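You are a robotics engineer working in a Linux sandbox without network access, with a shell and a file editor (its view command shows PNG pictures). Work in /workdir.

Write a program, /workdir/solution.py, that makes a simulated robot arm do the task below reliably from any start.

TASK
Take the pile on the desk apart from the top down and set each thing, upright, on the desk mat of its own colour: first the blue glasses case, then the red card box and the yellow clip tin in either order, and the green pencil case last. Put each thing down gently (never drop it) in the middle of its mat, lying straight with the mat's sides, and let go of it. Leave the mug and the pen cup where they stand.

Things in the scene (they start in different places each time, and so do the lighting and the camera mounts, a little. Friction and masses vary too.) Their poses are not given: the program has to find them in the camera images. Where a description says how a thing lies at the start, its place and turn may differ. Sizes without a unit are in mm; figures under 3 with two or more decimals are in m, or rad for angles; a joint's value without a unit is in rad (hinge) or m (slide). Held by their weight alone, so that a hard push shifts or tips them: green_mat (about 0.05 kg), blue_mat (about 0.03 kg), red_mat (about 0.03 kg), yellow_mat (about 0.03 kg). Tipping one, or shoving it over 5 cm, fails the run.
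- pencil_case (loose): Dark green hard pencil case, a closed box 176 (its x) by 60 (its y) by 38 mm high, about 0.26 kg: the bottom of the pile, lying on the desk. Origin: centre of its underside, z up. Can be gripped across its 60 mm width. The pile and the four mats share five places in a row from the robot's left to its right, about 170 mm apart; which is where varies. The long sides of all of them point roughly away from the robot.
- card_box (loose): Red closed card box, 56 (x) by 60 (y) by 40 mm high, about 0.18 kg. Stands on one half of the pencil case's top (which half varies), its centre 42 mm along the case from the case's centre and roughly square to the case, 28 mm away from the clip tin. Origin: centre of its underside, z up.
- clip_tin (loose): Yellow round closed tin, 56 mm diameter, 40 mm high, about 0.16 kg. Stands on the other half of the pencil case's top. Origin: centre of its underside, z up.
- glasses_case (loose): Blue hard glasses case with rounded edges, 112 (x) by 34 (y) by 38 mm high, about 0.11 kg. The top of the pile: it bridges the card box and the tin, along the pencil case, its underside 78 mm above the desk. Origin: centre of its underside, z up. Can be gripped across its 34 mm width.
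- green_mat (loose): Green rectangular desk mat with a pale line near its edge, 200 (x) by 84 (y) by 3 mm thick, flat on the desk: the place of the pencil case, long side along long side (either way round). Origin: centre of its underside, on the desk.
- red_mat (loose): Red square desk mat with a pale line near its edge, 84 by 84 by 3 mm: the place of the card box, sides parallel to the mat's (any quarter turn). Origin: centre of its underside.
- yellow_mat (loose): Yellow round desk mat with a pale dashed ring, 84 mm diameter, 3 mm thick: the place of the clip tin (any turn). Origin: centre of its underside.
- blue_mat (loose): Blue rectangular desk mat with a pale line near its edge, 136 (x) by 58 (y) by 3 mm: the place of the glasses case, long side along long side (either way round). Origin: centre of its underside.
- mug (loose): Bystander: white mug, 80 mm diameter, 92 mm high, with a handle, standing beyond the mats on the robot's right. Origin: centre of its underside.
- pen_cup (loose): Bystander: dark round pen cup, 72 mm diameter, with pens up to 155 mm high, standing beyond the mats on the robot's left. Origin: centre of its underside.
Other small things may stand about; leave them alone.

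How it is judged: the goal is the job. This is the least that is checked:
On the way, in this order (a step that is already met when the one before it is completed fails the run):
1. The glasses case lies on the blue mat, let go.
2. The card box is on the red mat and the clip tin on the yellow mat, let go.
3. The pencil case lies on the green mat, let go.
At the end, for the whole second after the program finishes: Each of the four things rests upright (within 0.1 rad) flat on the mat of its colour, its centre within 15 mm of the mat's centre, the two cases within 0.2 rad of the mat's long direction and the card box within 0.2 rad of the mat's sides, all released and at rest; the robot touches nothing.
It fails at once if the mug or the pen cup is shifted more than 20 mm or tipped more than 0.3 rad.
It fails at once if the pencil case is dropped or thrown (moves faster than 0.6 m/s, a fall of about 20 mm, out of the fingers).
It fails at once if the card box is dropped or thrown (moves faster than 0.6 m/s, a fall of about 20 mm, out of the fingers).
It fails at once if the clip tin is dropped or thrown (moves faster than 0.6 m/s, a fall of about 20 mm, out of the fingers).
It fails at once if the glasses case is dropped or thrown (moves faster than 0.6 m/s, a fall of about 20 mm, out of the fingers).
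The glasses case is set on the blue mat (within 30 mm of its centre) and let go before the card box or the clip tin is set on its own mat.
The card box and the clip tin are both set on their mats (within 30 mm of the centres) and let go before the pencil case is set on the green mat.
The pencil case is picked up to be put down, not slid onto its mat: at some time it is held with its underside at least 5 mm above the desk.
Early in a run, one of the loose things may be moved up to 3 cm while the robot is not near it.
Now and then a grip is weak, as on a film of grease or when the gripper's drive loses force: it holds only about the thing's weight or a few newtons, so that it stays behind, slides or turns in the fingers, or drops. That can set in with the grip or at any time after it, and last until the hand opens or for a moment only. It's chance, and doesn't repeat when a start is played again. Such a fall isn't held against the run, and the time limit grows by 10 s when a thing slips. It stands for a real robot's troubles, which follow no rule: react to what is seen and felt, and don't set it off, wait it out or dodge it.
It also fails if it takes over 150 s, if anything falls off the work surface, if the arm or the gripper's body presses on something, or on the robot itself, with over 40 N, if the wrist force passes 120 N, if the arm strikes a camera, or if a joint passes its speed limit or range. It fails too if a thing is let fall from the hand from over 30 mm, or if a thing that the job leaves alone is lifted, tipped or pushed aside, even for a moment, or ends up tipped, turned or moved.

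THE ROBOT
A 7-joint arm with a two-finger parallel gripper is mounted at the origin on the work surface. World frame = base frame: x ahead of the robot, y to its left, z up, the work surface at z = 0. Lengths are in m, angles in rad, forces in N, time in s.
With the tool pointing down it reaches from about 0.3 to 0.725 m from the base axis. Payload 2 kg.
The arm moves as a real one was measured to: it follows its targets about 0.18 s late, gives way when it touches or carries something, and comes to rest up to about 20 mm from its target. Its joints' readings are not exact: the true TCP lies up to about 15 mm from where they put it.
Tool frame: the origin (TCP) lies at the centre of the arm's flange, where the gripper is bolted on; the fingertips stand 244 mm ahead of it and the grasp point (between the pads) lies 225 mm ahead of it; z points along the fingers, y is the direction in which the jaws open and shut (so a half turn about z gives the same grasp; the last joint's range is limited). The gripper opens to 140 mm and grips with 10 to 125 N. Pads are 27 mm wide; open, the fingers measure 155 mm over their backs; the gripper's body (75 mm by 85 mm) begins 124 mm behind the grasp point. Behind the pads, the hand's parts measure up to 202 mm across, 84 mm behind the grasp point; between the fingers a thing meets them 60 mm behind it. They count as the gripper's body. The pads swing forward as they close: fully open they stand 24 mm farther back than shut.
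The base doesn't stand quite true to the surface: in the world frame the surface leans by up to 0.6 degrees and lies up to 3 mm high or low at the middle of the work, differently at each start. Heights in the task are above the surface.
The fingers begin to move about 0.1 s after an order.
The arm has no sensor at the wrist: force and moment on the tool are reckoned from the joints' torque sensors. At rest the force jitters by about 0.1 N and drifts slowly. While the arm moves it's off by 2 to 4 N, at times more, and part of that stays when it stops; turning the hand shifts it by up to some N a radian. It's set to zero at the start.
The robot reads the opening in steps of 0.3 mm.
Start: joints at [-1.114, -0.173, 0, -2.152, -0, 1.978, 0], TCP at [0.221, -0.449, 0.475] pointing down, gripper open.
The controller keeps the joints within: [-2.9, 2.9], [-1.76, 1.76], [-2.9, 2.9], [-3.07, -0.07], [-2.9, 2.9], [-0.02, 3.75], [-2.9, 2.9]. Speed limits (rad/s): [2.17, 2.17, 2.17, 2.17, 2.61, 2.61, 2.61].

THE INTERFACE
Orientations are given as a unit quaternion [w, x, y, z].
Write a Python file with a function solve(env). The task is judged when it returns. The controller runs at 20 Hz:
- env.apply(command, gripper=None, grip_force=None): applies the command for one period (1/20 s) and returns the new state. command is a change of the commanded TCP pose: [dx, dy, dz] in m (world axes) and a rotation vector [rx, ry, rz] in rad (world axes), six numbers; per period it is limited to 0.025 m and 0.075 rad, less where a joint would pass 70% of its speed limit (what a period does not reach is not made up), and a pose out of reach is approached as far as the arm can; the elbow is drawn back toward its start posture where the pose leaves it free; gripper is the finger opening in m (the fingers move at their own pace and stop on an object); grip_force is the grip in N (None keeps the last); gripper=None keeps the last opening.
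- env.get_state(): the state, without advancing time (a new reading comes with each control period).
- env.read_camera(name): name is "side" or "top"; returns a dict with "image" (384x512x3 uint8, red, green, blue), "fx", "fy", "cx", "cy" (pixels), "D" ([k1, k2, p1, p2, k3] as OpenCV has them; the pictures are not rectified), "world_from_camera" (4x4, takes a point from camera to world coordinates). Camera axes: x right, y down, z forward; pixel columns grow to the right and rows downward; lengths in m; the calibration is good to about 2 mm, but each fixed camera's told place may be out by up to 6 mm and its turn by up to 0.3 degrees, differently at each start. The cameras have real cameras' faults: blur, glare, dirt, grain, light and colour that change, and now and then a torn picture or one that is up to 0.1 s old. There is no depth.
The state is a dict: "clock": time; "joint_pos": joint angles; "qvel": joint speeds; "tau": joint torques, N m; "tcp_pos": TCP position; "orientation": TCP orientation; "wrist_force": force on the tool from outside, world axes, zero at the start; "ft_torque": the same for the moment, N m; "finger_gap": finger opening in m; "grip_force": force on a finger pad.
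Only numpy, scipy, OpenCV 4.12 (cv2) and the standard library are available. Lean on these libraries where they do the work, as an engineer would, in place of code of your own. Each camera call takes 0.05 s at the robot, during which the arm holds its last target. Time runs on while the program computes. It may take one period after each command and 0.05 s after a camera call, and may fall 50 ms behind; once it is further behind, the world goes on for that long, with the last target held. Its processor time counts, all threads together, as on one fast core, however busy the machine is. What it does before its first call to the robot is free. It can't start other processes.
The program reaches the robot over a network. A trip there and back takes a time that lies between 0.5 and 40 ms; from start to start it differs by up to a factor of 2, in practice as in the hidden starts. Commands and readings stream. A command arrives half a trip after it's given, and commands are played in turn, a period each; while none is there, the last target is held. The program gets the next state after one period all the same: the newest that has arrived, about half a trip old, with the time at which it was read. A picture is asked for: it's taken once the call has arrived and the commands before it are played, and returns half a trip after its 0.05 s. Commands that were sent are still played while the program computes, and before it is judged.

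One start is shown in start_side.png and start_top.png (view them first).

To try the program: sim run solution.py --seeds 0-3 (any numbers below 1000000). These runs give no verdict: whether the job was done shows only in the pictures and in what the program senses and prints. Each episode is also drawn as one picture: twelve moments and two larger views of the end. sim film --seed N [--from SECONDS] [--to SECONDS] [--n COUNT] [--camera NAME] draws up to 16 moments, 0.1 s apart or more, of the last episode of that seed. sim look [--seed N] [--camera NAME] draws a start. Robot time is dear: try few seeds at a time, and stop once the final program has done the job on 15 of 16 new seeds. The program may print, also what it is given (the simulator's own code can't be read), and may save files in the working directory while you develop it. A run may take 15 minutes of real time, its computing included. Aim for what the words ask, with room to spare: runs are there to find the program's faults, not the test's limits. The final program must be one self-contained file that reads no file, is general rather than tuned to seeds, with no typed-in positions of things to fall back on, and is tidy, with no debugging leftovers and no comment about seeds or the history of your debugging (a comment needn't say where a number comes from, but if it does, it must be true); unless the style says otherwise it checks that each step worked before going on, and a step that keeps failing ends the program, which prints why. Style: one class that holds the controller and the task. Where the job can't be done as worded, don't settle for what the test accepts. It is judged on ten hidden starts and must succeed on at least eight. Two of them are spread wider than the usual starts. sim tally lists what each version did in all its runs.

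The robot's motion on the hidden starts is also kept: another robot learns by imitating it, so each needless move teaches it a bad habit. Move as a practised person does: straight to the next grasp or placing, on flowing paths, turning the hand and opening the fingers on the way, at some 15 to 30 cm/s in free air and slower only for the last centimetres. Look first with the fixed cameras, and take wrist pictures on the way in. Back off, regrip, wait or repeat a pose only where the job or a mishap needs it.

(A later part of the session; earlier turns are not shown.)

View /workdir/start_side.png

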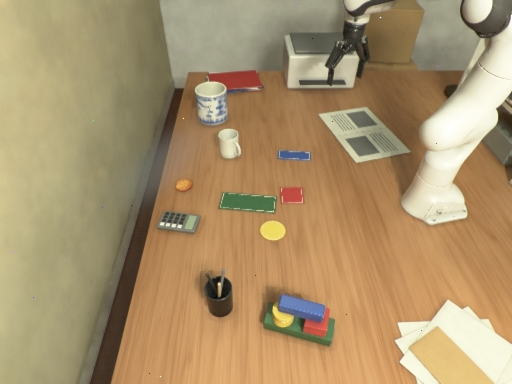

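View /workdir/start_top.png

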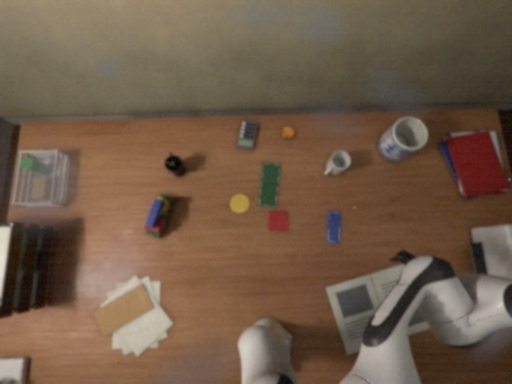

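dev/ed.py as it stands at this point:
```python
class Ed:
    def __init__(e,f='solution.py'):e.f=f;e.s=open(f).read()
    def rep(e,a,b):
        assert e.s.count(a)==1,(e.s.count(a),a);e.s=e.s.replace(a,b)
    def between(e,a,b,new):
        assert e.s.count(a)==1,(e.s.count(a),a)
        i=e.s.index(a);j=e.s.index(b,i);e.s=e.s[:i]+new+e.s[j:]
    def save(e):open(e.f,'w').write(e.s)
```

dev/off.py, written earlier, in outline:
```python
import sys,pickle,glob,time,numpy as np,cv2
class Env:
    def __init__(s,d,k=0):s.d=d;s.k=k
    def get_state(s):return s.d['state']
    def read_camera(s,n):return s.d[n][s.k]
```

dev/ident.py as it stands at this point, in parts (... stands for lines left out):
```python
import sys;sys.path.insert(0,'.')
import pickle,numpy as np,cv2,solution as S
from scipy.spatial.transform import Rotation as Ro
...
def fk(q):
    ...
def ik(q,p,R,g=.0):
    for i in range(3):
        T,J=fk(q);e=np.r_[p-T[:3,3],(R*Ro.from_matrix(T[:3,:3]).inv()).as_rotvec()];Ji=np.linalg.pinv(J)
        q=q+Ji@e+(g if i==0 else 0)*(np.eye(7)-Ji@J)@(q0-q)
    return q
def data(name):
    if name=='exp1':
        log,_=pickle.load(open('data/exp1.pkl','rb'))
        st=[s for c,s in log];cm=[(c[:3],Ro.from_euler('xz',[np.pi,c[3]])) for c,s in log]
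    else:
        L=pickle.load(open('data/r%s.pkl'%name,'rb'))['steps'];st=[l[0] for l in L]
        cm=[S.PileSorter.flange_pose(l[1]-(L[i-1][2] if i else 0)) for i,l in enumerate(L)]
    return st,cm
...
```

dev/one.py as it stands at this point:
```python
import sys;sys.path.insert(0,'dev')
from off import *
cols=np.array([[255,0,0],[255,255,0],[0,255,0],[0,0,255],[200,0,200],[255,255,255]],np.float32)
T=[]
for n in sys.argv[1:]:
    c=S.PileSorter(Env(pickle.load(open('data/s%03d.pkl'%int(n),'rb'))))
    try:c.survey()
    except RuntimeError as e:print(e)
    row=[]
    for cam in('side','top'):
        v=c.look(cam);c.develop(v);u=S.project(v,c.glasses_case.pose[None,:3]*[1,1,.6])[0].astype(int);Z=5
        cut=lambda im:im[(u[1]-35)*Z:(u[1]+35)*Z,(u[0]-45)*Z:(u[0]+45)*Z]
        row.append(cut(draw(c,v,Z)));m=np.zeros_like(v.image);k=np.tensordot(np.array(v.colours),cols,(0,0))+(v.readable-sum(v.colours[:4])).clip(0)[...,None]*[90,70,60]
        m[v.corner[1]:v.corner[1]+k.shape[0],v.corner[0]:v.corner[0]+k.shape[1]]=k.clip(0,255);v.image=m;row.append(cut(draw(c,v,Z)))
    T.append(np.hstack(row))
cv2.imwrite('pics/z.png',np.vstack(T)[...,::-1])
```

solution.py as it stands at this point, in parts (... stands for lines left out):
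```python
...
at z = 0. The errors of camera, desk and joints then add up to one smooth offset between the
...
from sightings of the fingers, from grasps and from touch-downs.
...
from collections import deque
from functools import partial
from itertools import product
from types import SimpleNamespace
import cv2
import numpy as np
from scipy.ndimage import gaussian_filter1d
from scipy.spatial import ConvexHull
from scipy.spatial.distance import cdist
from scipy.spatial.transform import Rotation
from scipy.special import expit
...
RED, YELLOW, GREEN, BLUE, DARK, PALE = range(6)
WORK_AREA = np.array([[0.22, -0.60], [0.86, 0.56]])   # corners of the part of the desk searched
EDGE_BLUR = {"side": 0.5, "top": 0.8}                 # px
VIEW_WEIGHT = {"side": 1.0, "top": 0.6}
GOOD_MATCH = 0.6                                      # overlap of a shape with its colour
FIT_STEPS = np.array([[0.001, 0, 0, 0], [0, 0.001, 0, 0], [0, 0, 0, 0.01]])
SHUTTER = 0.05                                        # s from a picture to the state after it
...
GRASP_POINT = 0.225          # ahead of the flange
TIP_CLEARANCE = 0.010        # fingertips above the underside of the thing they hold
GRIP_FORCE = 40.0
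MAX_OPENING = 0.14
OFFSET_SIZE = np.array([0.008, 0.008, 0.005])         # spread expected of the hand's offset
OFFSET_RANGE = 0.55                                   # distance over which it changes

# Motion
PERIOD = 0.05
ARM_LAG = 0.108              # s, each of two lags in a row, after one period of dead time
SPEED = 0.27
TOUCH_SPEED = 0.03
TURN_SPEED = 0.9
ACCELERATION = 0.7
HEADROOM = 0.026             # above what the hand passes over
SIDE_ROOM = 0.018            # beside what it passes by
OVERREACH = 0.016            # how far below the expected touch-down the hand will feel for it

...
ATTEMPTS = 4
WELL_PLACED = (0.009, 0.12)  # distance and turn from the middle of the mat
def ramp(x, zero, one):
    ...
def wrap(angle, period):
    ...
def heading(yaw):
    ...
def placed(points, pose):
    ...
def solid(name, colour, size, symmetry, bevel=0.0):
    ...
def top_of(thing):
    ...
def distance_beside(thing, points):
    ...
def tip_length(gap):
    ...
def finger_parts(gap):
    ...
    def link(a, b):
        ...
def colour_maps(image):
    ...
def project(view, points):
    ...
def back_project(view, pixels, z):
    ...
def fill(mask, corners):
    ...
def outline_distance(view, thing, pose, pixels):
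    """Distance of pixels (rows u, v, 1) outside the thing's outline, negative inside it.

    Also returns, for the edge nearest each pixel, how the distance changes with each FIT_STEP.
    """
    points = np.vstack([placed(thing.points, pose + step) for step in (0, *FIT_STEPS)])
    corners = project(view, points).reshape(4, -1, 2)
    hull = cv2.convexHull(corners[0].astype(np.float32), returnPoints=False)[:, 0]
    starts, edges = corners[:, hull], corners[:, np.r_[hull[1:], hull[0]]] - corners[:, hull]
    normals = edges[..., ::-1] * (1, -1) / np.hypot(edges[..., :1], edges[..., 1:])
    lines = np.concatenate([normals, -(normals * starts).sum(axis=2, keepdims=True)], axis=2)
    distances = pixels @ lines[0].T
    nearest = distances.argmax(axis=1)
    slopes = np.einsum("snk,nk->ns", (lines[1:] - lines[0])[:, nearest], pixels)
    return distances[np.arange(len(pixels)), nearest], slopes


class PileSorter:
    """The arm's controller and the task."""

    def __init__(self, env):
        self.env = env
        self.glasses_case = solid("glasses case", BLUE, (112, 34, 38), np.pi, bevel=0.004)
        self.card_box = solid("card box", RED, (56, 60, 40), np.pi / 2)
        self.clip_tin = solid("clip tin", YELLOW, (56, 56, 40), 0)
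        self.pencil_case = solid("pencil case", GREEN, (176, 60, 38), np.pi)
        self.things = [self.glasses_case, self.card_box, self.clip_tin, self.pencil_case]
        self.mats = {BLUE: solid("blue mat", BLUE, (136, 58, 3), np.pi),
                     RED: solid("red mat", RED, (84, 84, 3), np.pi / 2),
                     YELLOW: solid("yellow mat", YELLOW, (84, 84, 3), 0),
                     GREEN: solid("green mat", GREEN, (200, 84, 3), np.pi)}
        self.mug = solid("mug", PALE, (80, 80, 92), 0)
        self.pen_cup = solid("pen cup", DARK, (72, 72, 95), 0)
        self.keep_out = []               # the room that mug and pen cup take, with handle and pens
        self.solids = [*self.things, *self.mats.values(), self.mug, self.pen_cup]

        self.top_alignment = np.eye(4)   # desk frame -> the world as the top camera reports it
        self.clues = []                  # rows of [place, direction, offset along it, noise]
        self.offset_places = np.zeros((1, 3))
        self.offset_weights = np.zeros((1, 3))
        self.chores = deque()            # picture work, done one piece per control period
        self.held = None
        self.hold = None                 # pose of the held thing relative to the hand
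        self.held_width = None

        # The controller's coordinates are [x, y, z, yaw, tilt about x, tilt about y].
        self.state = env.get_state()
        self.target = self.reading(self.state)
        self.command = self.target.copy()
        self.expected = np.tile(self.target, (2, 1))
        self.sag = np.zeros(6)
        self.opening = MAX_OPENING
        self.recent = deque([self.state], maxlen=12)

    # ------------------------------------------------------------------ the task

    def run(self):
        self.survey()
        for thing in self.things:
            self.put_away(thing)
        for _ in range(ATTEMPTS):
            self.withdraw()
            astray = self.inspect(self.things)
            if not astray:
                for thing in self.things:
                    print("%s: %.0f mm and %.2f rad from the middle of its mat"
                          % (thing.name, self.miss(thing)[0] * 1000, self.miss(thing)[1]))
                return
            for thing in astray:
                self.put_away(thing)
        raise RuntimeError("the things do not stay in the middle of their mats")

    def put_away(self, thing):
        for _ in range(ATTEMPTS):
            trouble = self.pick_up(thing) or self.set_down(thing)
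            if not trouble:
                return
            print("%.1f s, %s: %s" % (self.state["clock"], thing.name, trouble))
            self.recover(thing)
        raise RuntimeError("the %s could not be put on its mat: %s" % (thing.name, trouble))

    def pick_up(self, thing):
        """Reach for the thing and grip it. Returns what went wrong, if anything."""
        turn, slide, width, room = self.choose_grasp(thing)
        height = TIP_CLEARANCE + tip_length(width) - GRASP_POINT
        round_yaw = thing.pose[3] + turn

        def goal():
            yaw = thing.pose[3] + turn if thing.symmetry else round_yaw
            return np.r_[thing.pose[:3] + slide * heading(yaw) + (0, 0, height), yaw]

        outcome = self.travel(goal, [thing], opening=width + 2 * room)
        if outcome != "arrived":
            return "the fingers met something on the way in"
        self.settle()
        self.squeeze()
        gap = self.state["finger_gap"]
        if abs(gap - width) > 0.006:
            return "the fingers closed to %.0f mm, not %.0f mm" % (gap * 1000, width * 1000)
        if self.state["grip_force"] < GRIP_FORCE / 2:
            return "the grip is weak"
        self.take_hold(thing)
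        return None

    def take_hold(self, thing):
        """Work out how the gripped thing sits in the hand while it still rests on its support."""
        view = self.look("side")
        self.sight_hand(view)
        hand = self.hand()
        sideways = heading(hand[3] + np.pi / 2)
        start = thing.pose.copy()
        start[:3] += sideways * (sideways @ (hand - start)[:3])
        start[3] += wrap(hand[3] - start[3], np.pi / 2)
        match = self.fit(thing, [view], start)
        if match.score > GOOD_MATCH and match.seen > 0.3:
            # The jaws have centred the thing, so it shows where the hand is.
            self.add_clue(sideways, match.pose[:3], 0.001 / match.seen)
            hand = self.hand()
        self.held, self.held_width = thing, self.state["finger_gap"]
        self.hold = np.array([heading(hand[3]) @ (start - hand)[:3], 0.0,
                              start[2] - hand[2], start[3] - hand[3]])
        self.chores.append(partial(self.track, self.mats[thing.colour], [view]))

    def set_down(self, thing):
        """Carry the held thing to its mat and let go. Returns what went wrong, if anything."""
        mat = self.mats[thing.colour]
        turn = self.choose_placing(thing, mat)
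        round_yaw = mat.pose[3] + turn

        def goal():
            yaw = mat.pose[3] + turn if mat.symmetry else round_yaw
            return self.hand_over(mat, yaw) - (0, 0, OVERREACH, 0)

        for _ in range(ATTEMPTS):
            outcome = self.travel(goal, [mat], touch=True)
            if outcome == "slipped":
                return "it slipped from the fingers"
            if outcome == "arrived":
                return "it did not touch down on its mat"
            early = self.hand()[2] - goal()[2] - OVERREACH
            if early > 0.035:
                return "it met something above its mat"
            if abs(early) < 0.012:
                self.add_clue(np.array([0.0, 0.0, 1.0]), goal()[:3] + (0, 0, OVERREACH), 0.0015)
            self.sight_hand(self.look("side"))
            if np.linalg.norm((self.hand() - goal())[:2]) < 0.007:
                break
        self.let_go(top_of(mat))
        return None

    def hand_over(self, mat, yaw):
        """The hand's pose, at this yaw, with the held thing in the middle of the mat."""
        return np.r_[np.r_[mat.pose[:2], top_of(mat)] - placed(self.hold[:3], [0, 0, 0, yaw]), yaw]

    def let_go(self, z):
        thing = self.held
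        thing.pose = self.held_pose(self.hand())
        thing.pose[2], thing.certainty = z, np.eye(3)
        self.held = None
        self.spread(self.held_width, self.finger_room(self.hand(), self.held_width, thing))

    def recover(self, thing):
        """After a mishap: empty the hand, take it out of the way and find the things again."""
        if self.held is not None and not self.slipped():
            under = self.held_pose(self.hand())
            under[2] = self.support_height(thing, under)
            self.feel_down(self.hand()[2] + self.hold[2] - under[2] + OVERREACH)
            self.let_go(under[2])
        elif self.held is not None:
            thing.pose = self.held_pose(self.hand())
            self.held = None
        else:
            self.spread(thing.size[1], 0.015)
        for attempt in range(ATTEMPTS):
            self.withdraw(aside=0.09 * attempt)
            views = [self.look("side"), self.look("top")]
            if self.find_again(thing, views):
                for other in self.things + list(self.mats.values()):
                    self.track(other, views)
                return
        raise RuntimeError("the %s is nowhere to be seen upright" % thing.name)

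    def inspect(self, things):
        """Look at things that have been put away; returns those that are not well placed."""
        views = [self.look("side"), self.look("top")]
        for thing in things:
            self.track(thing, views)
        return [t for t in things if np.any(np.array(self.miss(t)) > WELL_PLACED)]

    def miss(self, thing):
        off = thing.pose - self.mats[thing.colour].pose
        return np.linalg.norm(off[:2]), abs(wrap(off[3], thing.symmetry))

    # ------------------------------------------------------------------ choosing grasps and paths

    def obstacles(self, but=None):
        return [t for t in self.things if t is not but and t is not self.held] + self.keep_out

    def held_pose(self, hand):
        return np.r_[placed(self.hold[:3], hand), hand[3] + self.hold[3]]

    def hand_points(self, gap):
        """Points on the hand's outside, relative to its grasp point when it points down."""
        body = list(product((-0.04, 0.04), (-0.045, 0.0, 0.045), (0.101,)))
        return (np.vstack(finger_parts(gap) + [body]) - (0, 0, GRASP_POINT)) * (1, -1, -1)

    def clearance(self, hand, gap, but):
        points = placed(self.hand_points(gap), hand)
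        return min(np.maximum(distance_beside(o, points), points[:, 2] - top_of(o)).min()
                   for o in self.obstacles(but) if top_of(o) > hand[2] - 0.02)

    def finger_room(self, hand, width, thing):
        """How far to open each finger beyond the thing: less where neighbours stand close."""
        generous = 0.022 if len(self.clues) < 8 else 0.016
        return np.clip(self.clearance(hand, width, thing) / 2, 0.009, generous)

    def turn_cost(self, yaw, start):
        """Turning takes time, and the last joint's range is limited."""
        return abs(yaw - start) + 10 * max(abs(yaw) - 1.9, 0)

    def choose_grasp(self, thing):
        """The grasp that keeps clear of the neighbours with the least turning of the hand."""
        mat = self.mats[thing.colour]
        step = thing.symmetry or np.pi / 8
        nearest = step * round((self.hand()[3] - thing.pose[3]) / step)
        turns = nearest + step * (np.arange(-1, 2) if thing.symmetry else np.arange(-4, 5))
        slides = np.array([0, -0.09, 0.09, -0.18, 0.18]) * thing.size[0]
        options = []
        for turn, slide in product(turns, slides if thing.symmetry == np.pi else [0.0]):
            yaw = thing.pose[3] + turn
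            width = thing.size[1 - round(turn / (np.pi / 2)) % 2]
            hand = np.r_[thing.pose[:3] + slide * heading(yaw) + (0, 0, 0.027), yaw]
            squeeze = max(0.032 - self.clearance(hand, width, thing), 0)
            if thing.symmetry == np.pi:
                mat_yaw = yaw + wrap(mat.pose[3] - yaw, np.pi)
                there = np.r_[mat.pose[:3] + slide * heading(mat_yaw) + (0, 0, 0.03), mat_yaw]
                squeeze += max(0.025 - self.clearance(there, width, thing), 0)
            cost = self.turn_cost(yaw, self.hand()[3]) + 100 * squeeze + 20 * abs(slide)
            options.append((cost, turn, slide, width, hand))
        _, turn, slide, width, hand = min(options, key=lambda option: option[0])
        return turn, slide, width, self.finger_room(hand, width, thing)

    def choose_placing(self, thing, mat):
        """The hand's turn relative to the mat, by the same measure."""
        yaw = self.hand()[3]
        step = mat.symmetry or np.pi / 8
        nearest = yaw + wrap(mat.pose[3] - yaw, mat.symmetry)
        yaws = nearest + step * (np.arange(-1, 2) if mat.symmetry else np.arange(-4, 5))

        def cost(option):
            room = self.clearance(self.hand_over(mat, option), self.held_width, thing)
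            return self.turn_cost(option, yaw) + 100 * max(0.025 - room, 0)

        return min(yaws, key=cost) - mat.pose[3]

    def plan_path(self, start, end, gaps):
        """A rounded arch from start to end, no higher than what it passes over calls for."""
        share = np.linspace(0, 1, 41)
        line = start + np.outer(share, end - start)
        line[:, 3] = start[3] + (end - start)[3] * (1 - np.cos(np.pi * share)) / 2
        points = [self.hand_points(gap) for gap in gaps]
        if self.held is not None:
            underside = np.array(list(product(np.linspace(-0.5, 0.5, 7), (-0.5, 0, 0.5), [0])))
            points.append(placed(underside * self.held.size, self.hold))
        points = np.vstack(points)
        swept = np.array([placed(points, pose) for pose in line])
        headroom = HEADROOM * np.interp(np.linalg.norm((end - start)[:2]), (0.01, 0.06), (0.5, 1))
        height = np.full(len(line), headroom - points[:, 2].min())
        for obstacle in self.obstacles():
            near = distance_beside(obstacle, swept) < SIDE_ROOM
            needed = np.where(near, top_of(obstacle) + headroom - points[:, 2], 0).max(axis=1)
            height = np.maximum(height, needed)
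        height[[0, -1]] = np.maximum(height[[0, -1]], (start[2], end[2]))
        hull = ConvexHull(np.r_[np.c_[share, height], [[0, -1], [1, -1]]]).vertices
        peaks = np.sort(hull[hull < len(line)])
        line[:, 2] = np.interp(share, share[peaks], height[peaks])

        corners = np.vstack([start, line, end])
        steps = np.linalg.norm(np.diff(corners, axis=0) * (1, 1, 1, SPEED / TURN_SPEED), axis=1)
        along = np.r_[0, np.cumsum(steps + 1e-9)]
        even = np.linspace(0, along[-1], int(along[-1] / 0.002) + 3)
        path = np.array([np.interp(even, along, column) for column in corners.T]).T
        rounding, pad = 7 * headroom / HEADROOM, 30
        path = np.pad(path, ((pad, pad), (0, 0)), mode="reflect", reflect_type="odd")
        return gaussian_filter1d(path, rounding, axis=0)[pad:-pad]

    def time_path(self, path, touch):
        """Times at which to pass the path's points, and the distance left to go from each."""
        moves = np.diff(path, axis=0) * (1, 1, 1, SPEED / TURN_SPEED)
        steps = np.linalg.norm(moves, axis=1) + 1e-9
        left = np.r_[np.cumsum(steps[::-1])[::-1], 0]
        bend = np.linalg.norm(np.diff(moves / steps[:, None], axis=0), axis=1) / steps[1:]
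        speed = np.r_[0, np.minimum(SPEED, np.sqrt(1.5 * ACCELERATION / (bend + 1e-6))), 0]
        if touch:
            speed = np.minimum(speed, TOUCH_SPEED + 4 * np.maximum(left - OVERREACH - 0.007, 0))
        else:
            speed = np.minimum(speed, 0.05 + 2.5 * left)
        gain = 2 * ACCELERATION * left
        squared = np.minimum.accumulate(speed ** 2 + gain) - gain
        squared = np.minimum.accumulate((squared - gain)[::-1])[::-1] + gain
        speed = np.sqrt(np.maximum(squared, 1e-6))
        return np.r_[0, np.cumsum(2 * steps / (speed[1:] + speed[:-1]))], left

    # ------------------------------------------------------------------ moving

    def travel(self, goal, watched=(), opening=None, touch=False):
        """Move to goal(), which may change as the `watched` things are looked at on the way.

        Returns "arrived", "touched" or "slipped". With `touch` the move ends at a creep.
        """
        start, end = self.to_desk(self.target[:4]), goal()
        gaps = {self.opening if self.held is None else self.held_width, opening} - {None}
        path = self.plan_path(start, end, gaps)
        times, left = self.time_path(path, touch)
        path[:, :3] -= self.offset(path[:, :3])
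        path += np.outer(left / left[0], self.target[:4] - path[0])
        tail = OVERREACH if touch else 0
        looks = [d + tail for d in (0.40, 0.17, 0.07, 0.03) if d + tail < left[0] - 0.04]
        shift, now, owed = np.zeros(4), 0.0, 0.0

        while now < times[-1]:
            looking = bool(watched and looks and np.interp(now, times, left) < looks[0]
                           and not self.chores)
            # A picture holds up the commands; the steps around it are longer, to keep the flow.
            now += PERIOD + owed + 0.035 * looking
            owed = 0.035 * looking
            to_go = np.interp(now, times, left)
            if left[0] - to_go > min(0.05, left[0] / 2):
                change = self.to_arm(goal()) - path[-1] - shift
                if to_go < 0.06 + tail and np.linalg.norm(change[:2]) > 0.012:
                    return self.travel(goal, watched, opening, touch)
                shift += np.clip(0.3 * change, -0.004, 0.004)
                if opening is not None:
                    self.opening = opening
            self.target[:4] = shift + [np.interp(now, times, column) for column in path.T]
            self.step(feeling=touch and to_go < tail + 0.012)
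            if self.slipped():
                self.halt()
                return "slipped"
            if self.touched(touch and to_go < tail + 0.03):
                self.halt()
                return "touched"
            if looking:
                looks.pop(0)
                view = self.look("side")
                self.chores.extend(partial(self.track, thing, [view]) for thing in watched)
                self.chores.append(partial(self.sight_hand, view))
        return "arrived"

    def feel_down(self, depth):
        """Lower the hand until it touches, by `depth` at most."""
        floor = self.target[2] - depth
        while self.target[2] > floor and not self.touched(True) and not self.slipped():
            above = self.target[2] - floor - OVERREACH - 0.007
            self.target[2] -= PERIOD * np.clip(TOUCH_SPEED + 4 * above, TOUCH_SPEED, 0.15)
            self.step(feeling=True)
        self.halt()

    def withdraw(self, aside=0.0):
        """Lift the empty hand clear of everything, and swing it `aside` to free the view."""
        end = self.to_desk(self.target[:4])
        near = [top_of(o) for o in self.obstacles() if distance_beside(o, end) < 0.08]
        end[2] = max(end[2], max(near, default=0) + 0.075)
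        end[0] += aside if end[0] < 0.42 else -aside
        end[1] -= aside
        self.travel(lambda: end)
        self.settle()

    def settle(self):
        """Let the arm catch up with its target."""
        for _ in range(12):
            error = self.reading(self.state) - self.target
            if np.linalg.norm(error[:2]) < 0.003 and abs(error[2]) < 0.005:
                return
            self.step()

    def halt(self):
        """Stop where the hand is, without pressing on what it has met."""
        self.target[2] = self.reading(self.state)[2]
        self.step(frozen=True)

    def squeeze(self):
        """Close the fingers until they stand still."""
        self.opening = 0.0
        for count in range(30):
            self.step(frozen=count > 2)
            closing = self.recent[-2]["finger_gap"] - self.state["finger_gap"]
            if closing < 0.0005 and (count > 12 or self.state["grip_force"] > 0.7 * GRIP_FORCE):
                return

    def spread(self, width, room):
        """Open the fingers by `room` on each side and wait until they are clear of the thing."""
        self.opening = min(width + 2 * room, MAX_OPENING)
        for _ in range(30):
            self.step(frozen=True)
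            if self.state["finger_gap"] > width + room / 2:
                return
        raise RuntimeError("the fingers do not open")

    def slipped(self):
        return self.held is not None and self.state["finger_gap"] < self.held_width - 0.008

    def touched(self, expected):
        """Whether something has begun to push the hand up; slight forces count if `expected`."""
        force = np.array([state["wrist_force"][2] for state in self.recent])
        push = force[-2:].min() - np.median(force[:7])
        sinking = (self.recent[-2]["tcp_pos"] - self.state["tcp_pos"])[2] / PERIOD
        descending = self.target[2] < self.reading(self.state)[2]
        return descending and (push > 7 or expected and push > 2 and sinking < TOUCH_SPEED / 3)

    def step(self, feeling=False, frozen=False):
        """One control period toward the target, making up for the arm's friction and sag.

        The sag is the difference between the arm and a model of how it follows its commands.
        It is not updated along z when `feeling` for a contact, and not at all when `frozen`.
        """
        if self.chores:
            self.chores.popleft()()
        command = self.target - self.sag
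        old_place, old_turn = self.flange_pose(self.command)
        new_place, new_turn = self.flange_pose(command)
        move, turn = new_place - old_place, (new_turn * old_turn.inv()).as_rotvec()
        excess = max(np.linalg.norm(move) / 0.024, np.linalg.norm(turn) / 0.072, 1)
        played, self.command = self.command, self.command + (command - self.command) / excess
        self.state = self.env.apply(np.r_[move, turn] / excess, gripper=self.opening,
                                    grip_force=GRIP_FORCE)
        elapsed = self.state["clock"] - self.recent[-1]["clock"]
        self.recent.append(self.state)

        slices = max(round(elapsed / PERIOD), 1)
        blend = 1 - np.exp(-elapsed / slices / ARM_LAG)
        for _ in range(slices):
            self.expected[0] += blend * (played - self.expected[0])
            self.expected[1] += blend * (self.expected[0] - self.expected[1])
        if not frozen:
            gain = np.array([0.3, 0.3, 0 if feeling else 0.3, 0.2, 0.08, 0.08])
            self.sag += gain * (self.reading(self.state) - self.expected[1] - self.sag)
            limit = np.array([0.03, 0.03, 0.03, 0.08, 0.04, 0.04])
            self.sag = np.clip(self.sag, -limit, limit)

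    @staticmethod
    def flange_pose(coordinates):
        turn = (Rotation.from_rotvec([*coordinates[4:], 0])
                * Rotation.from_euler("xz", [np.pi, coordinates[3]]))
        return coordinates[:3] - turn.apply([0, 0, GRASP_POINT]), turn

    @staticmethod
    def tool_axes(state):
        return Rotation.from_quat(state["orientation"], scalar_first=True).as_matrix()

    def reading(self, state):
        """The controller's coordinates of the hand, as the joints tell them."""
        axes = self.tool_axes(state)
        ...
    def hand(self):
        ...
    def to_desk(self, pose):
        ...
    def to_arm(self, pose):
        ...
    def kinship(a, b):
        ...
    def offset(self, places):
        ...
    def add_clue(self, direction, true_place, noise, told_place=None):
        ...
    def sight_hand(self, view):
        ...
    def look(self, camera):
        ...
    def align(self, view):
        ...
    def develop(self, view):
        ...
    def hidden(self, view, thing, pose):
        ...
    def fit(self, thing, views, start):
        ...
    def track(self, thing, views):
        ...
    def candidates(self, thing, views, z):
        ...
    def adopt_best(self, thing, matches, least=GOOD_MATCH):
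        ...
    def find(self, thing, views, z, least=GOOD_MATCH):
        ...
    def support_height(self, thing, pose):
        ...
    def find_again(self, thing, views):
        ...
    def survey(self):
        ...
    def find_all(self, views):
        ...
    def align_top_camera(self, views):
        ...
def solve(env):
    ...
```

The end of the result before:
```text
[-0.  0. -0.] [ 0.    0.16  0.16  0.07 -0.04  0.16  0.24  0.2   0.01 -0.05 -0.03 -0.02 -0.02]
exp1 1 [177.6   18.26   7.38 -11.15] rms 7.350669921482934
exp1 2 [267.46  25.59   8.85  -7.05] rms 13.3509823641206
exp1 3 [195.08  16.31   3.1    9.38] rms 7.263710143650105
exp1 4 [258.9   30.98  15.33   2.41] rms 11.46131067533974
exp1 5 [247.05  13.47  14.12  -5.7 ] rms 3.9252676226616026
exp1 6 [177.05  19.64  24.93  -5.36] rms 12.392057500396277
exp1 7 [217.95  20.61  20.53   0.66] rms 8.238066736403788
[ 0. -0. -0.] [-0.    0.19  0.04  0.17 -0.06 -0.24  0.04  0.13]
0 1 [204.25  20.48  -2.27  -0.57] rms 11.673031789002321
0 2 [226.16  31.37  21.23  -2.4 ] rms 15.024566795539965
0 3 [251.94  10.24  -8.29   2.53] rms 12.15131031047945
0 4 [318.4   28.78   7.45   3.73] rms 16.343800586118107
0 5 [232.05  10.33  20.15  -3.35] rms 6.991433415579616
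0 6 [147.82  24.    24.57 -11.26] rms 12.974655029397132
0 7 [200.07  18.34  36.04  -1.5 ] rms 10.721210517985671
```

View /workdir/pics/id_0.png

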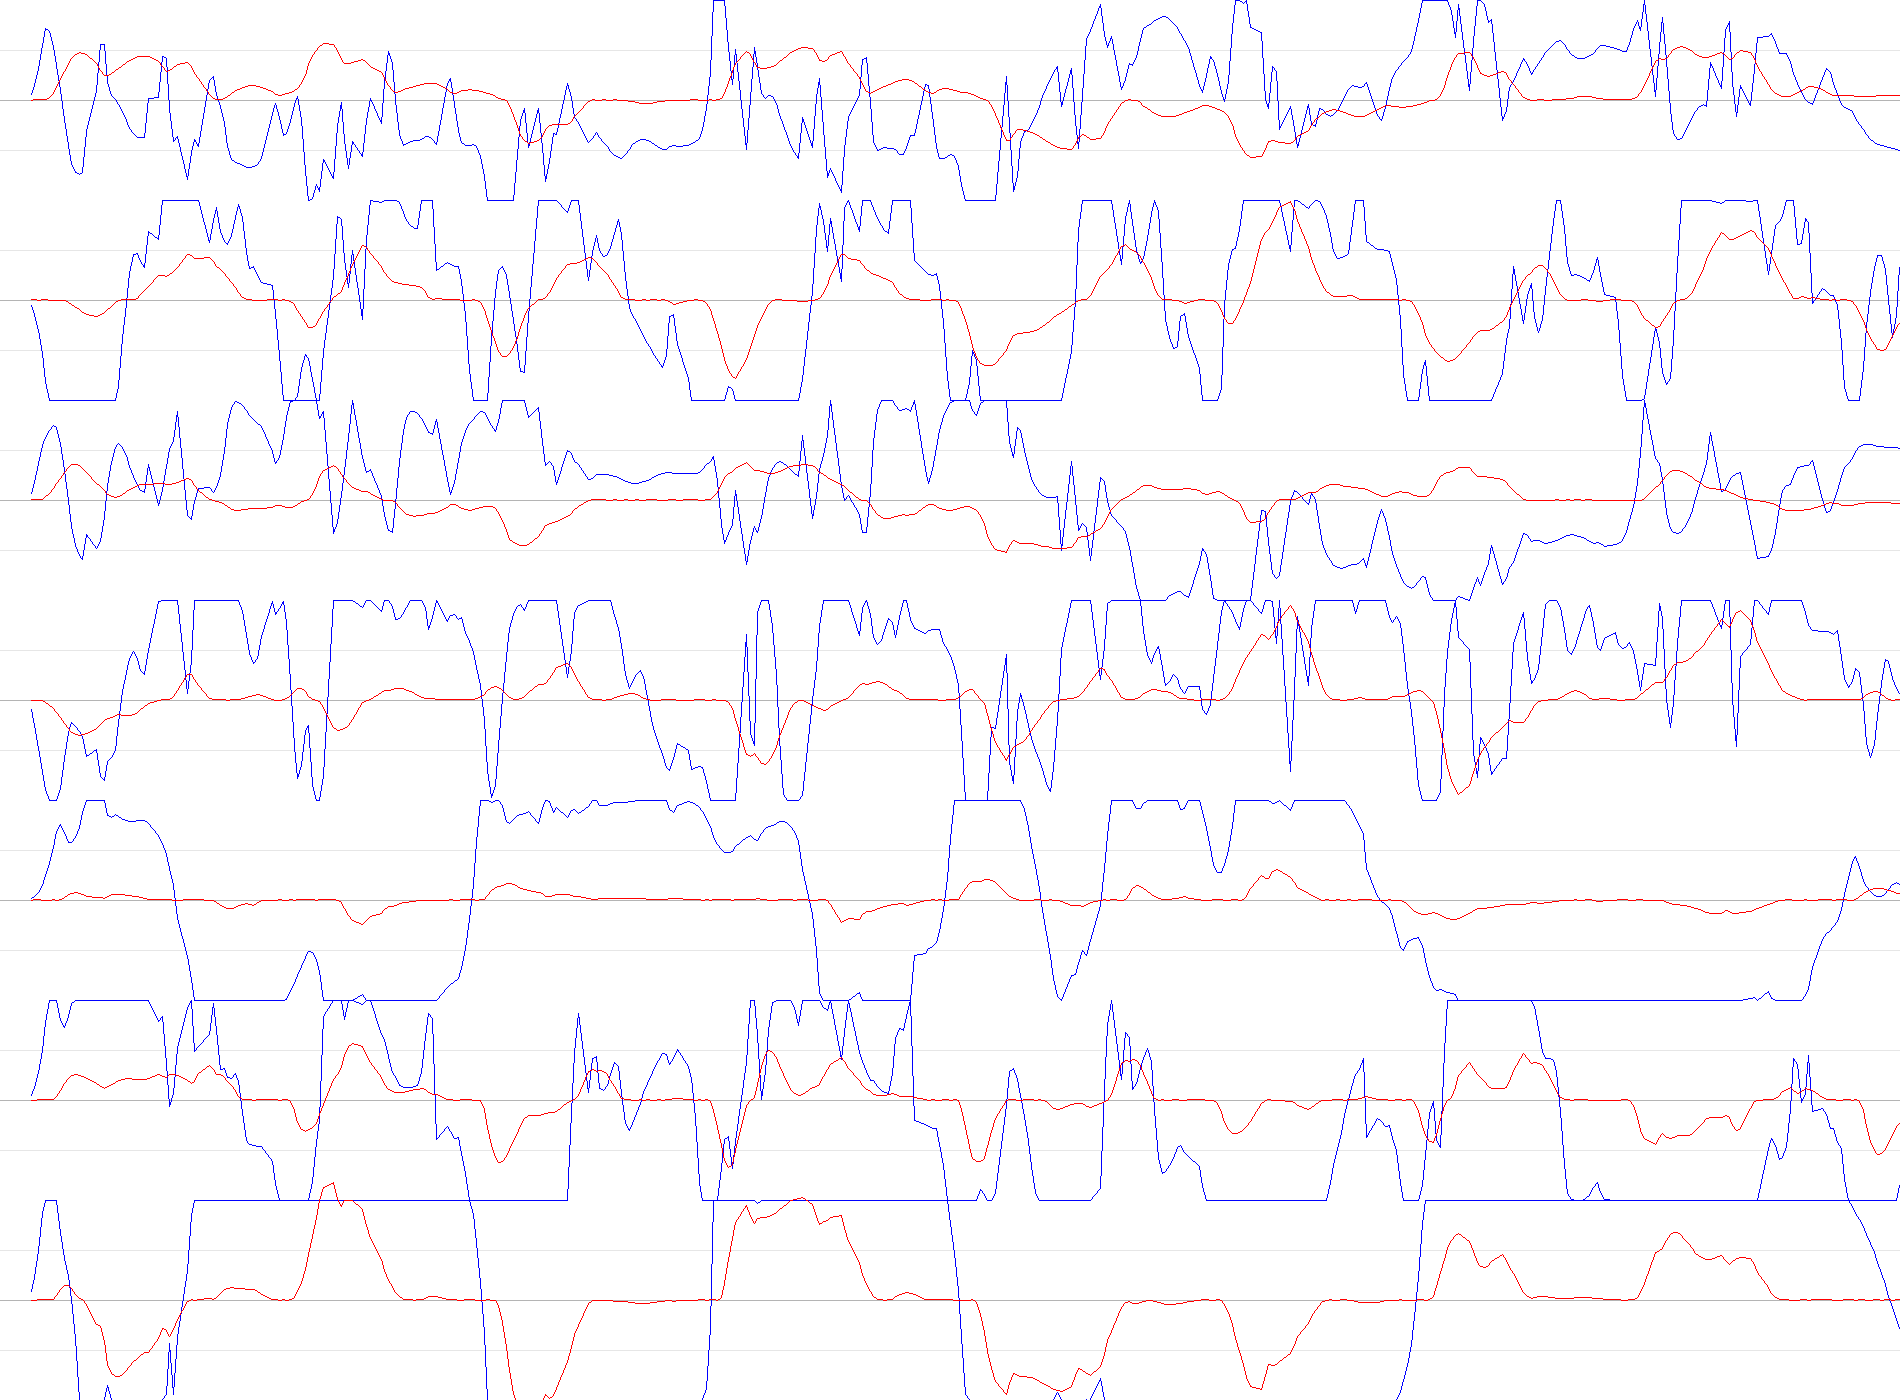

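```bash
cd /workdir; cat > dev/ident2.py <<'E'
import sys;sys.path.insert(0,'dev')
from ident import *
from scipy.optimize import least_squares
D=[data('exp1'),data('0')]
D[0]=(D[0][0][:690],D[0][1][:690])
def sim(p,t,qc,qi):
    a,b,c,dl=p;h=.01;T=np.arange(t[0]-.05,t[-1]+h,h)
    # command k starts 0.05 before its state is read, ramping over the period
    tt=np.c_[t-.05,t-1e-4].ravel();uu=np.c_[np.r_[qc[0],qc[:-1]],qc].ravel();U=np.interp(T-dl,np.maximum.accumulate(tt),uu)
    q=qi;v=0;o=[]
    for u in U.tolist():
        o.append(q);w=(a*v+h*(u-q));f=h*c
        v=(w-f if w>f else w+f if w<-f else 0)/(a+h*b);q+=h*v
    return np.interp(t,T,o)
for g in(.02,.05,.1):
    QC=[]
    for st,cm in D:
        q=q0.copy();o=[]
        for c in cm:q=ik(q,*c,g=g);o.append(q)
        QC.append(np.array(o))
    print('g',g);P=[]
    for j in range(7):
        def res(p):return np.concatenate([sim(p,np.array([s['clock'] for s in st]),qc[:,j],st[0]['joint_pos'][j])-[s['joint_pos'][j] for s in st] for (st,cm),qc in zip(D,QC)])*1e3
        r=least_squares(res,[.01,.18,.012,.02],bounds=([1e-3,.05,0,-.03],[.1,.4,.05,.12]),loss='soft_l1',f_scale=3,diff_step=1e-2);print(j+1,r.x*1e3,'mad %.1f'%np.abs(r.fun).mean());P.append(r.x)
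    np.save('data/arm_%g.npy'%g,P)
E
python3 dev/ident2.py
```

```text
g 0.02
1 [ 74.37  50.02   0.   -29.99] mad 418.9
2 [  6.51 253.07  18.45  35.8 ] mad 34.1
3 [  1.   400.     2.76 120.  ] mad 430.0
4 [  7.19 131.89  30.29 120.  ] mad 8.9
5 [  1. 400.  50. 120.] mad 125.3
6 [  9.07 157.84   6.48 115.3 ] mad 19.2
7 [ 26.89 194.63  49.98 -30.  ] mad 95.8
g 0.05
1 [ 74.96  50.     0.   -30.  ] mad 413.7
2 [ 10.96 267.89  19.03  17.34] mad 31.7
3 [  1. 400.   0. 120.] mad 424.9
4 [  7.11 136.41  28.98 120.  ] mad 8.7
5 [  1. 400.  50. 120.] mad 121.7
6 [ 21.59 112.59  23.34  43.37] mad 17.3
7 [ 25.22 193.84  49.94 -26.02] mad 93.7
g 0.1
1 [ 76.14  50.     0.   -30.  ] mad 411.9
2 [ 10.38 237.47  22.82  27.21] mad 30.8
3 [  1.   400.    28.54 120.  ] mad 423.1
4 [  7.12 138.1   28.32 120.  ] mad 8.7
5 [  1. 400.  50. 120.] mad 120.2
6 [ 25.95 143.3   22.32  30.82] mad 16.9
7 [ 24.56 197.99  50.   -29.62] mad 92.7
```

```bash
cd /workdir; sed -i 's/(np.eye(7)-Ji@J)@(q0-q)/(np.eye(7)-Ji@J)@((q0-q)*[0,0,1,0,0,0,0])/' dev/ident.py; sed -i 's/for g in(.02,.05,.1)/for g in(.05,.1,.15,.25)/' dev/ident2.py; python3 dev/ident2.py
```

```text
g 0.05
1 [  1.   175.17  36.08 -29.99] mad 17.2
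2 [ 15.09 188.74   9.03  87.7 ] mad 7.5
3 [ 18.83  50.94  25.49 104.34] mad 19.4
4 [  4.59 178.68  16.62 120.  ] mad 7.2
5 [ 19.58  81.69  20.15 113.18] mad 4.1
6 [  8.37 141.31   9.01 120.  ] mad 9.7
7 [  5.6  125.54  22.47  96.86] mad 5.8
g 0.1
1 [  1. 400.  50. -30.] mad 48.6
2 [ 19.18 190.52   9.75  77.71] mad 7.6
3 [ 26.78  50.    50.   120.  ] mad 57.4
4 [  4.69 178.56  16.5  120.  ] mad 7.1
5 [ 18.3   50.1   15.25 117.29] mad 14.1
6 [  8.42 141.56   9.17 119.89] mad 9.5
7 [  9.42 117.88  24.35 101.8 ] mad 11.3
g 0.15
1 [  1. 400.  50. -30.] mad 60.2
2 [ 19.65 190.62   9.68  76.68] mad 7.6
3 [ 88.27  69.51  39.36 112.98] mad 73.7
4 [  4.72 178.49  16.47 120.  ] mad 7.1
5 [ 17.11  54.65  12.74 117.64] mad 17.8
6 [  8.44 142.08   9.19 119.99] mad 9.5
7 [  7.3  105.35  24.7  116.15] mad 13.4
g 0.25
1 [  1.   400.    50.     2.54] mad 69.5
2 [ 19.84 190.12   9.66  76.39] mad 7.6
3 [ 31.31  65.14  42.46 105.43] mad 88.3
4 [  4.71 178.44  16.45 120.  ] mad 7.1
5 [ 16.13  69.2    8.74 119.16] mad 20.9
6 [  8.39 141.85   9.18 119.99] mad 9.4
7 [  5.86 103.84  24.72 119.96] mad 15.4
```

```bash
cd /workdir; python3 - <<'E'
import sys;sys.path.insert(0,'dev')
from ed import Ed
e=Ed('dev/ident.py')
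e.rep("        cm=[S.PileSorter.flange_pose(l[1]-(L[i-1][2] if i else 0)) for i,l in enumerate(L)]\n","""        F=S.PileSorter.flange_pose;c=L[0][3].copy();cm=[]
        for i,l in enumerate(L):
            n=l[1]-(L[i-1][2] if i else 0);a,b=F(c),F(n);ex=max(np.linalg.norm(a[0]-b[0])/.024,(a[1]*b[1].inv()).magnitude()/.072,1);c=c+(n-c)/ex;cm.append(F(c))
""");e.save()
e=Ed('dev/ident2.py')
e.rep("a,b,c,dl=p;","a,b,c,dl,tf=p;");e.rep("q=qi;v=0;","q=qi;v=0;u=U[0];");e.rep("for u in U.tolist():\n","for x in U.tolist():\n        u+=(x-u)*h/(tf+h)\n")
e.rep("[.01,.18,.012,.02],bounds=([1e-3,.05,0,-.03],[.1,.4,.05,.12])","[.01,.12,.012,.04,.05],bounds=([1e-4,.02,0,-.03,0],[.1,.4,.05,.15,.2])");e.rep("(.05,.1,.15,.25)","(.035,.042)")
e.rep("np.abs(r.fun).mean())","np.abs(r.fun).mean(),np.abs(r.fun[:690]).mean())");e.save()
E
python3 dev/ident2.py
```

```text
g 0.035
1 [12.33 96.06 10.24 65.11  9.59] mad 8.5 7.3409205171871585
2 [ 17.15 115.62   9.11 -29.29 191.6 ] mad 7.4 6.938104161284567
3 [ 35.62 186.81   7.2  -30.     0.  ] mad 8.3 7.301853943675613
4 [  0.13 146.11  16.82 143.54   9.11] mad 7.2 7.4111076856917695
5 [  0.1  366.15  13.47 -30.     0.  ] mad 3.6 3.3295241220547527
6 [  3.61  63.28   8.62 136.32  68.8 ] mad 9.6 8.20475474237773
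7 [ 13.19 155.69  23.37 -29.93  89.98] mad 5.5 4.671070968577045
g 0.042
1 [ 8.94 76.91 18.79 90.75  9.32] mad 8.1 6.701443270679895
2 [ 18.2  109.75   8.56 -30.   200.  ] mad 7.3 6.906640812855141
3 [ 10.88  20.11  19.24 129.44   0.11] mad 8.9 6.984166516763745
4 [  0.11 146.01  16.74 144.37   8.54] mad 7.2 7.3794291422042715
5 [  1.25  74.53  17.39 150.    16.43] mad 2.7 1.7604096575784316
6 [  3.57  61.01   8.76 136.82  70.12] mad 9.6 8.187580232090275
7 [  8.38 145.85  23.18  31.51  41.84] mad 4.9 4.300756270468945
```

```bash
cd /workdir; cat > dev/arm.py <<'E'
import sys;sys.path.insert(0,'dev')
from ident import *
KQ=np.array([40,30,50,25,35,25,10.]);DQ=np.array([4,6,5,5,3,2,1.])
def mats(q,p):
    T=np.eye(4);Z=[];O=[]
    for a,d,al,t in zip(A,Dd,AL,q):
        c,s,ca,sa=np.cos(t),np.sin(t),np.cos(al),np.sin(al)
        T=T@np.array([[c,-s,0,a],[s*ca,c*ca,-sa,-d*sa],[s*sa,c*sa,ca,d*ca],[0,0,0,1]]);Z.append(T[:3,2]);O.append(T[:3,3])
    Z=np.array(Z);O=np.array(O);J=np.vstack([np.cross(Z,O[6]-O).T,Z.T])
    M=np.eye(7)*p[6]
    for m,pt,n in((5.5,O[3],3),(2.8,O[4],4),(2.3,O[6],7)):
        Jv=np.cross(Z,pt-O).T;Jv[:,n:]=0;M=M+m*Jv.T@Jv
    return M,J.T@(np.repeat(p[:2],3)[:,None]*J)+np.diag(KQ*p[4]),J.T@(np.repeat(p[2:4],3)[:,None]*J)+np.diag(DQ*p[5]),J
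def sub(q,v,u,M,K,Dm,F,h,ext=0):
    Am=M+h*Dm+h*h*K;b=M@v+h*(K@(u-q)+ext);w=v
    for i in range(3):w=np.linalg.solve(Am+np.diag(h*F/np.sqrt(w*w+1e-5)),b)
    return q+h*w,w
P0=np.array([750,15,37,2,1,1,.1,.06,.05,1,1,1,1,.6,.5,.5])
def prep(name,n,g):
    st,cm=data(name);st=st[:n];q=q0.copy();o=[]
    for c in cm[:n]:q=ik(q,*c,g=g);o.append(q)
    Q=np.array([s['joint_pos'] for s in st]);return np.array([s['clock'] for s in st]),np.array(o),Q,np.array([fk(q)[1] for q in Q])
def sim(p,d):
    t,qc,Q,J=d;h=.0167;T=np.arange(t[0]-.05,t[-1]+h,h);tt=np.maximum.accumulate(np.c_[t-.05,t-1e-4].ravel())
    U=np.array([np.interp(T-p[7],tt,np.c_[np.r_[c[0],c[:-1]],c].ravel()) for c in qc.T]).T
    q=Q[0];v=np.zeros(7);u=U[0];o=[]
    for i,x in enumerate(U):
        if i%9==0:M,K,Dm,_=mats(q,p)
        u=u+(x-u)*h/(p[8]+h);o.append(q);q,v=sub(q,v,u,M,K,Dm,p[9:],h)
    o=np.array(o);e=np.array([np.interp(t,T,c) for c in o.T]).T-Q
    return np.einsum('nij,nj->ni',J,e)*[1,1,1,.25,.25,.15]*1e3
if __name__=='__main__':
    from scipy.optimize import least_squares
    from multiprocessing import Pool
    D=[prep('exp1',690,.039),prep('0',999,.039)]
    def res(x):return np.vstack([sim(P0*np.exp(x),d) for d in D]).ravel()
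    with Pool(4) as pool:
        def jac(x):
            r=pool.map(res,[x]+[x+.03*e for e in np.eye(len(x))]);return np.r_[(np.array(r[1:])-r[0]).T/.03,np.eye(len(x))*3]
        r=least_squares(lambda x:np.r_[res(x),3*x],np.zeros(16),jac,loss='soft_l1',max_nfev=14)
    p=P0*np.exp(r.x);print(p,np.abs(r.fun[:-16].reshape(-1,6)).mean(0),np.abs(r.fun[:690*6].reshape(-1,6)).mean(0));np.save('data/arm.npy',p)
E
time OMP_NUM_THREADS=1 python3 dev/arm.py
```

```text
[334.35   9.95  26.56   1.22   0.97   0.82   0.05   0.08   0.02   0.8    1.07   0.77   1.18   0.87   0.58   0.47] [0.79 0.75 4.3  0.59 0.76 0.36] [0.88 0.84 4.   0.58 0.79 0.46]

real	0m50.729s
user	2m21.267s
sys	0m0.282s
```

```bash
cd /workdir; python3 - <<'E'
import sys;sys.path.insert(0,'dev')
from ed import Ed
e=Ed('dev/arm.py')
e.rep("P0=np.array([750,15,37,2,1,1,.1,.06,.05,1,1,1,1,.6,.5,.5])","P0=np.array([350,10,27,1.2,1,.8,.05,.08,.02,.8,1,.8,1.2,.8,.6,.5,2])")
e.rep("M,K,Dm,_=mats","M,K,Dm,Jq=mats");e.rep("p[9:],h)","p[9:16],h,-Jq[2]*p[16])");e.rep("np.zeros(16)","np.zeros(17)")
e.s=e.s.replace(":-16]",":-17]");e.rep("q=Q[0];v","q=Q[0];U=U+0;v");e.save()
e=Ed()
e.between('    def step(self','    @staticmethod\n    def flange_pose','''    def step(self, feeling=False, frozen=False):
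        """One control period toward the target, making up for the arm's friction and sag.

        The arm is steered after a model that follows the target with the arm's usual lag.
        It is left to give way along z when `feeling` for a contact, and wholly when `frozen`.
        """
        if self.chores:
            self.chores.popleft()()
        active = np.array([1, 1, not feeling, 1, 1, 1]) * (not frozen)
        error = (self.reading(self.state) - self.expected[1]) * active
        self.sag = np.clip(self.sag + SAG_GAIN * error, -SAG_LIMIT, SAG_LIMIT)
        self.push += 0.6 * active * (STIFFENING * error - self.push)
        command = self.target - self.sag - self.push

        old_place, old_turn = self.flange_pose(self.command)
        new_place, new_turn = self.flange_pose(command)
        move, turn = new_place - old_place, (new_turn * old_turn.inv()).as_rotvec()
        excess = max(np.linalg.norm(move) / 0.024, np.linalg.norm(turn) / 0.072, 1)
        self.command += (command - self.command) / excess
        self.state = self.env.apply(np.r_[move, turn] / excess, gripper=self.opening,
                                    grip_force=GRIP_FORCE)
        elapsed = self.state["clock"] - self.recent[-1]["clock"]
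        self.recent.append(self.state)

        slices = max(round(elapsed / PERIOD), 1)
        blend = 1 - np.exp(-elapsed / slices / ARM_LAG)
        for _ in range(slices):
            self.expected[0] += blend * (self.last_target - self.expected[0])
            self.expected[1] += blend * (self.expected[0] - self.expected[1])
        self.last_target = self.target.copy()

''')
e.rep("        self.sag = np.zeros(6)\n","        self.last_target = self.target.copy()\n        self.sag, self.push = np.zeros(6), np.zeros(6)\n")
e.rep("SPEED = 0.27\n","""STIFFENING = np.array([1.0, 1.0, 0.5, 0.5, 0.3, 0.3])
SAG_GAIN = np.array([0.1, 0.1, 0.1, 0.1, 0.03, 0.03])
SAG_LIMIT = np.array([0.025, 0.025, 0.025, 0.06, 0.04, 0.04])
SPEED = 0.27
""")
e.save()
E
OMP_NUM_THREADS=1 python3 dev/arm.py
cat > dev/tune.py <<'E'
import sys;sys.path.insert(0,'dev')
from off import *
from arm import *
import copy
PA=np.load('data/arm.npy')
class Fake(Env):
    def __init__(s,d,lat=0,fs=1):
        super().__init__(d);s.st=dict(d['state']);s.qc=q0.copy();T,_=fk(s.qc);s.p=T[:3,3].copy();s.R=Ro.from_matrix(T[:3,:3]);s.q=s.st['joint_pos'].copy();s.v=np.zeros(7)
        s.n=4+lat;s.buf=[s.qc]*(s.n+1);s.u=s.qc;s.fs=fs;s.tr=[];s.g=.14;s.c=None
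    def get_state(s):return s.st
    def read_camera(s,n):
        s.adv(s.qc,5);return s.d[n][0]
    def adv(s,new,n):
        M,K,Dm,J=mats(s.q,PA);h=.05/3;c=s.c;w=0;f=0
        for i in range(n):
            s.buf.append(s.qc+(new-s.qc)*(i+1)/n);s.u=s.u+(s.buf[-s.n-1]-s.u)*h/(PA[8]+h)
            s.q,s.v=sub(s.q,s.v,s.u,M,K,Dm,PA[9:16]*s.fs,h,-J[2]*(PA[16]+1.7*(c.held is not None)))
        s.qc=new;T,_=fk(s.q);p=T[:3,3].copy();st=dict(s.st)
        if c.held is not None:
            fl=.003+.225-c.hold[2];w=c.held_width
            if p[2]<fl and c.state['tcp_pos'][2]>fl-.01 and c.target[2]<fl-.225:f=10
        else:
            for t in c.things:
                if t.pose is not None and np.linalg.norm(t.pose[:3]+[0,0,.25]-p)<.04:w=t.size[1]
        gap=st['finger_gap']+np.clip(s.g-st['finger_gap'],-.009,.009);gf=40*(gap<w);gap=max(gap,w)
        st.update(clock=st['clock']+h*n,tcp_pos=p,joint_pos=s.q,orientation=Ro.from_matrix(T[:3,:3]).as_quat(scalar_first=True),finger_gap=gap,grip_force=gf,wrist_force=np.array([0,0,f]));s.st=st
        s.tr.append([st['clock'],*c.reading(st),*c.target,*c.command])
    def apply(s,c,gripper,grip_force):
        s.p=s.p+c[:3];s.R=Ro.from_rotvec(c[3:])*s.R;s.g=gripper;s.adv(ik(s.qc,s.p,s.R,.039),3);return s.st
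class C(S.PileSorter):
    def survey(s):
        s.rec=[];ps=POSES[s.seed]
        for t,p in zip(s.solids,ps):t.pose=p.copy()
        s.keep_out=[S.solid("mug",5,(130,130,92),0),S.solid("c",4,(96,96,158),0)];s.keep_out[0].pose,s.keep_out[1].pose=ps[8:]
    def sight_hand(s,v):pass
    def inspect(s,v):return []
    def track(s,*a):pass
    def develop(s,*a):pass
    def add_clue(s,*a):pass
    def fit(s,*a):return S.SimpleNamespace(score=0,seen=0)
    def travel(s,goal,*a,**k):
        i=len(s.env.tr);r=super().travel(goal,*a,**k);s.legs.append((i,goal(),k.get('touch',False)));return r
POSES={}
for n in(0,1,2,3,5,7):
    c=S.PileSorter(Env(pickle.load(open('data/s%03d.pkl'%n,'rb'))));c.survey();POSES[n]=[t.pose for t in c.solids]
def one(a):
    n,lat,fs,par=a
    for k,v in par.items():setattr(S,k,v)
    e=Fake(pickle.load(open('data/s%03d.pkl'%n,'rb')),lat,fs);c=e.c=C(e);c.seed=n;c.legs=[]
    for t in [None]:c.survey()
    o=[]
    for t in c.things:
        c.pick_up(t);tr=np.array(e.tr)[c.legs[-1][0]:];g=c.legs[-1][1];k=np.where(tr[:,3]>g[2]+.028)[0][-1]
        a=[np.linalg.norm(tr[k:,1:3]-g[:2],axis=1).max(),np.linalg.norm(tr[-1,1:3]-g[:2]),abs(tr[-1,3]-g[2]),g[2]-tr[k:,3].min()]
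        if c.held is None: return np.full(10,99.),None
        c.set_down(t);tr=np.array(e.tr)[c.legs[-1][0]:];g=c.legs[-1][1];k=np.where(tr[:,3]>g[2]+.016)[0][-1]
        o.append(a+[np.linalg.norm(tr[k,1:3]-g[:2]),(tr[k-1,3]-tr[k,3])/.05,np.linalg.norm(tr[k,5:7])])
    tr=np.array(e.tr);rough=np.abs(np.diff(tr[:,13:16],2,axis=0)).mean()
    return np.r_[np.mean(o,0)*1e3,rough*1e3,e.st['clock'],len(c.legs)],tr
def ev(pool,**par):
    r=np.array([x[0] for x in pool.map(one,[(n,l,f,par) for n,l,f in((0,0,1),(1,2,1),(2,0,1.3),(3,2,.8),(5,1,1.2),(7,1,1))])]);print({k:np.round(v,3).tolist() for k,v in par.items()},r.mean(0),flush=True)
if __name__=='__main__':
    from multiprocessing import Pool
    print('entry lat, grasp lat, grasp z, under, place lat, touch v, tilt, rough, T, legs')
    with Pool(4) as pool:
        for lag in(.09,.11,.13):
          for kp,ki in((0,0),(.5,.08),(1,0),(1,.08),(1,.2),(1.6,.1)):
            ev(pool,ARM_LAG=lag,STIFFENING=np.array([kp,kp,kp/2,.5,.3,.3]),SAG_GAIN=np.array([ki,ki,max(ki,.05),.1,.03,.03]))
E
time OMP_NUM_THREADS=1 python3 dev/tune.py
```

```text
[385.45  14.78  32.09   1.77   0.86   0.73   0.04   0.09   0.01   0.67   1.25   0.68   1.12   0.84   0.45   0.52   2.04] [0.82 0.52 1.34 0.41 0.73 0.36] [0.75 0.53 1.14 0.4  0.55 0.47]
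entry lat, grasp lat, grasp z, under, place lat, touch v, tilt, rough, T, legs
multiprocessing.pool.RemoteTraceback: 
"""
Traceback (most recent call last):
  File "/workdir/dev/tune.py", line 56, in one
    c.set_down(t);tr=np.array(e.tr)[c.legs[-1][0]:];g=c.legs[-1][1];k=np.where(tr[:,3]>g[2]+.016)[0][-1]
                                                                      ~~~~~~~~~~~~~~~~~~~~~~~~~~~~~~^^^^
IndexError: index -1 is out of bounds for axis 0 with size 0
"""

The above exception was the direct cause of the following exception:

Traceback (most recent call last):
  File "/workdir/dev/tune.py", line 68, in <module>
    ev(pool,ARM_LAG=lag,STIFFENING=np.array([kp,kp,kp/2,.5,.3,.3]),SAG_GAIN=np.array([ki,ki,max(ki,.05),.1,.03,.03]))
    ~~^^^^^^^^^^^^^^^^^^^^^^^^^^^^^^^^^^^^^^^^^^^^^^^^^^^^^^^^^^^^^^^^^^^^^^^^^^^^^^^^^^^^^^^^^^^^^^^^^^^^^^^^^^^^^^^
  File "/workdir/dev/tune.py", line 61, in ev
    r=np.array([x[0] for x in pool.map(one,[(n,l,f,par) for n,l,f in((0,0,1),(1,2,1),(2,0,1.3),(3,2,.8),(5,1,1.2),(7,1,1))])]);print({k:np.round(v,3).tolist() for k,v in par.items()},r.mean(0),flush=True)
                              ~~~~~~~~^^^^^^^^^^^^^^^^^^^^^^^^^^^^^^^^^^^^^^^^^^^^^^^^^^^^^^^^^^^^^^^^^^^^^^^^^^^^^^^^^^^^^^
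IndexError: index -1 is out of bounds for axis 0 with size 0

real	0m6.461s
user	0m8.777s
sys	0m0.224s
```

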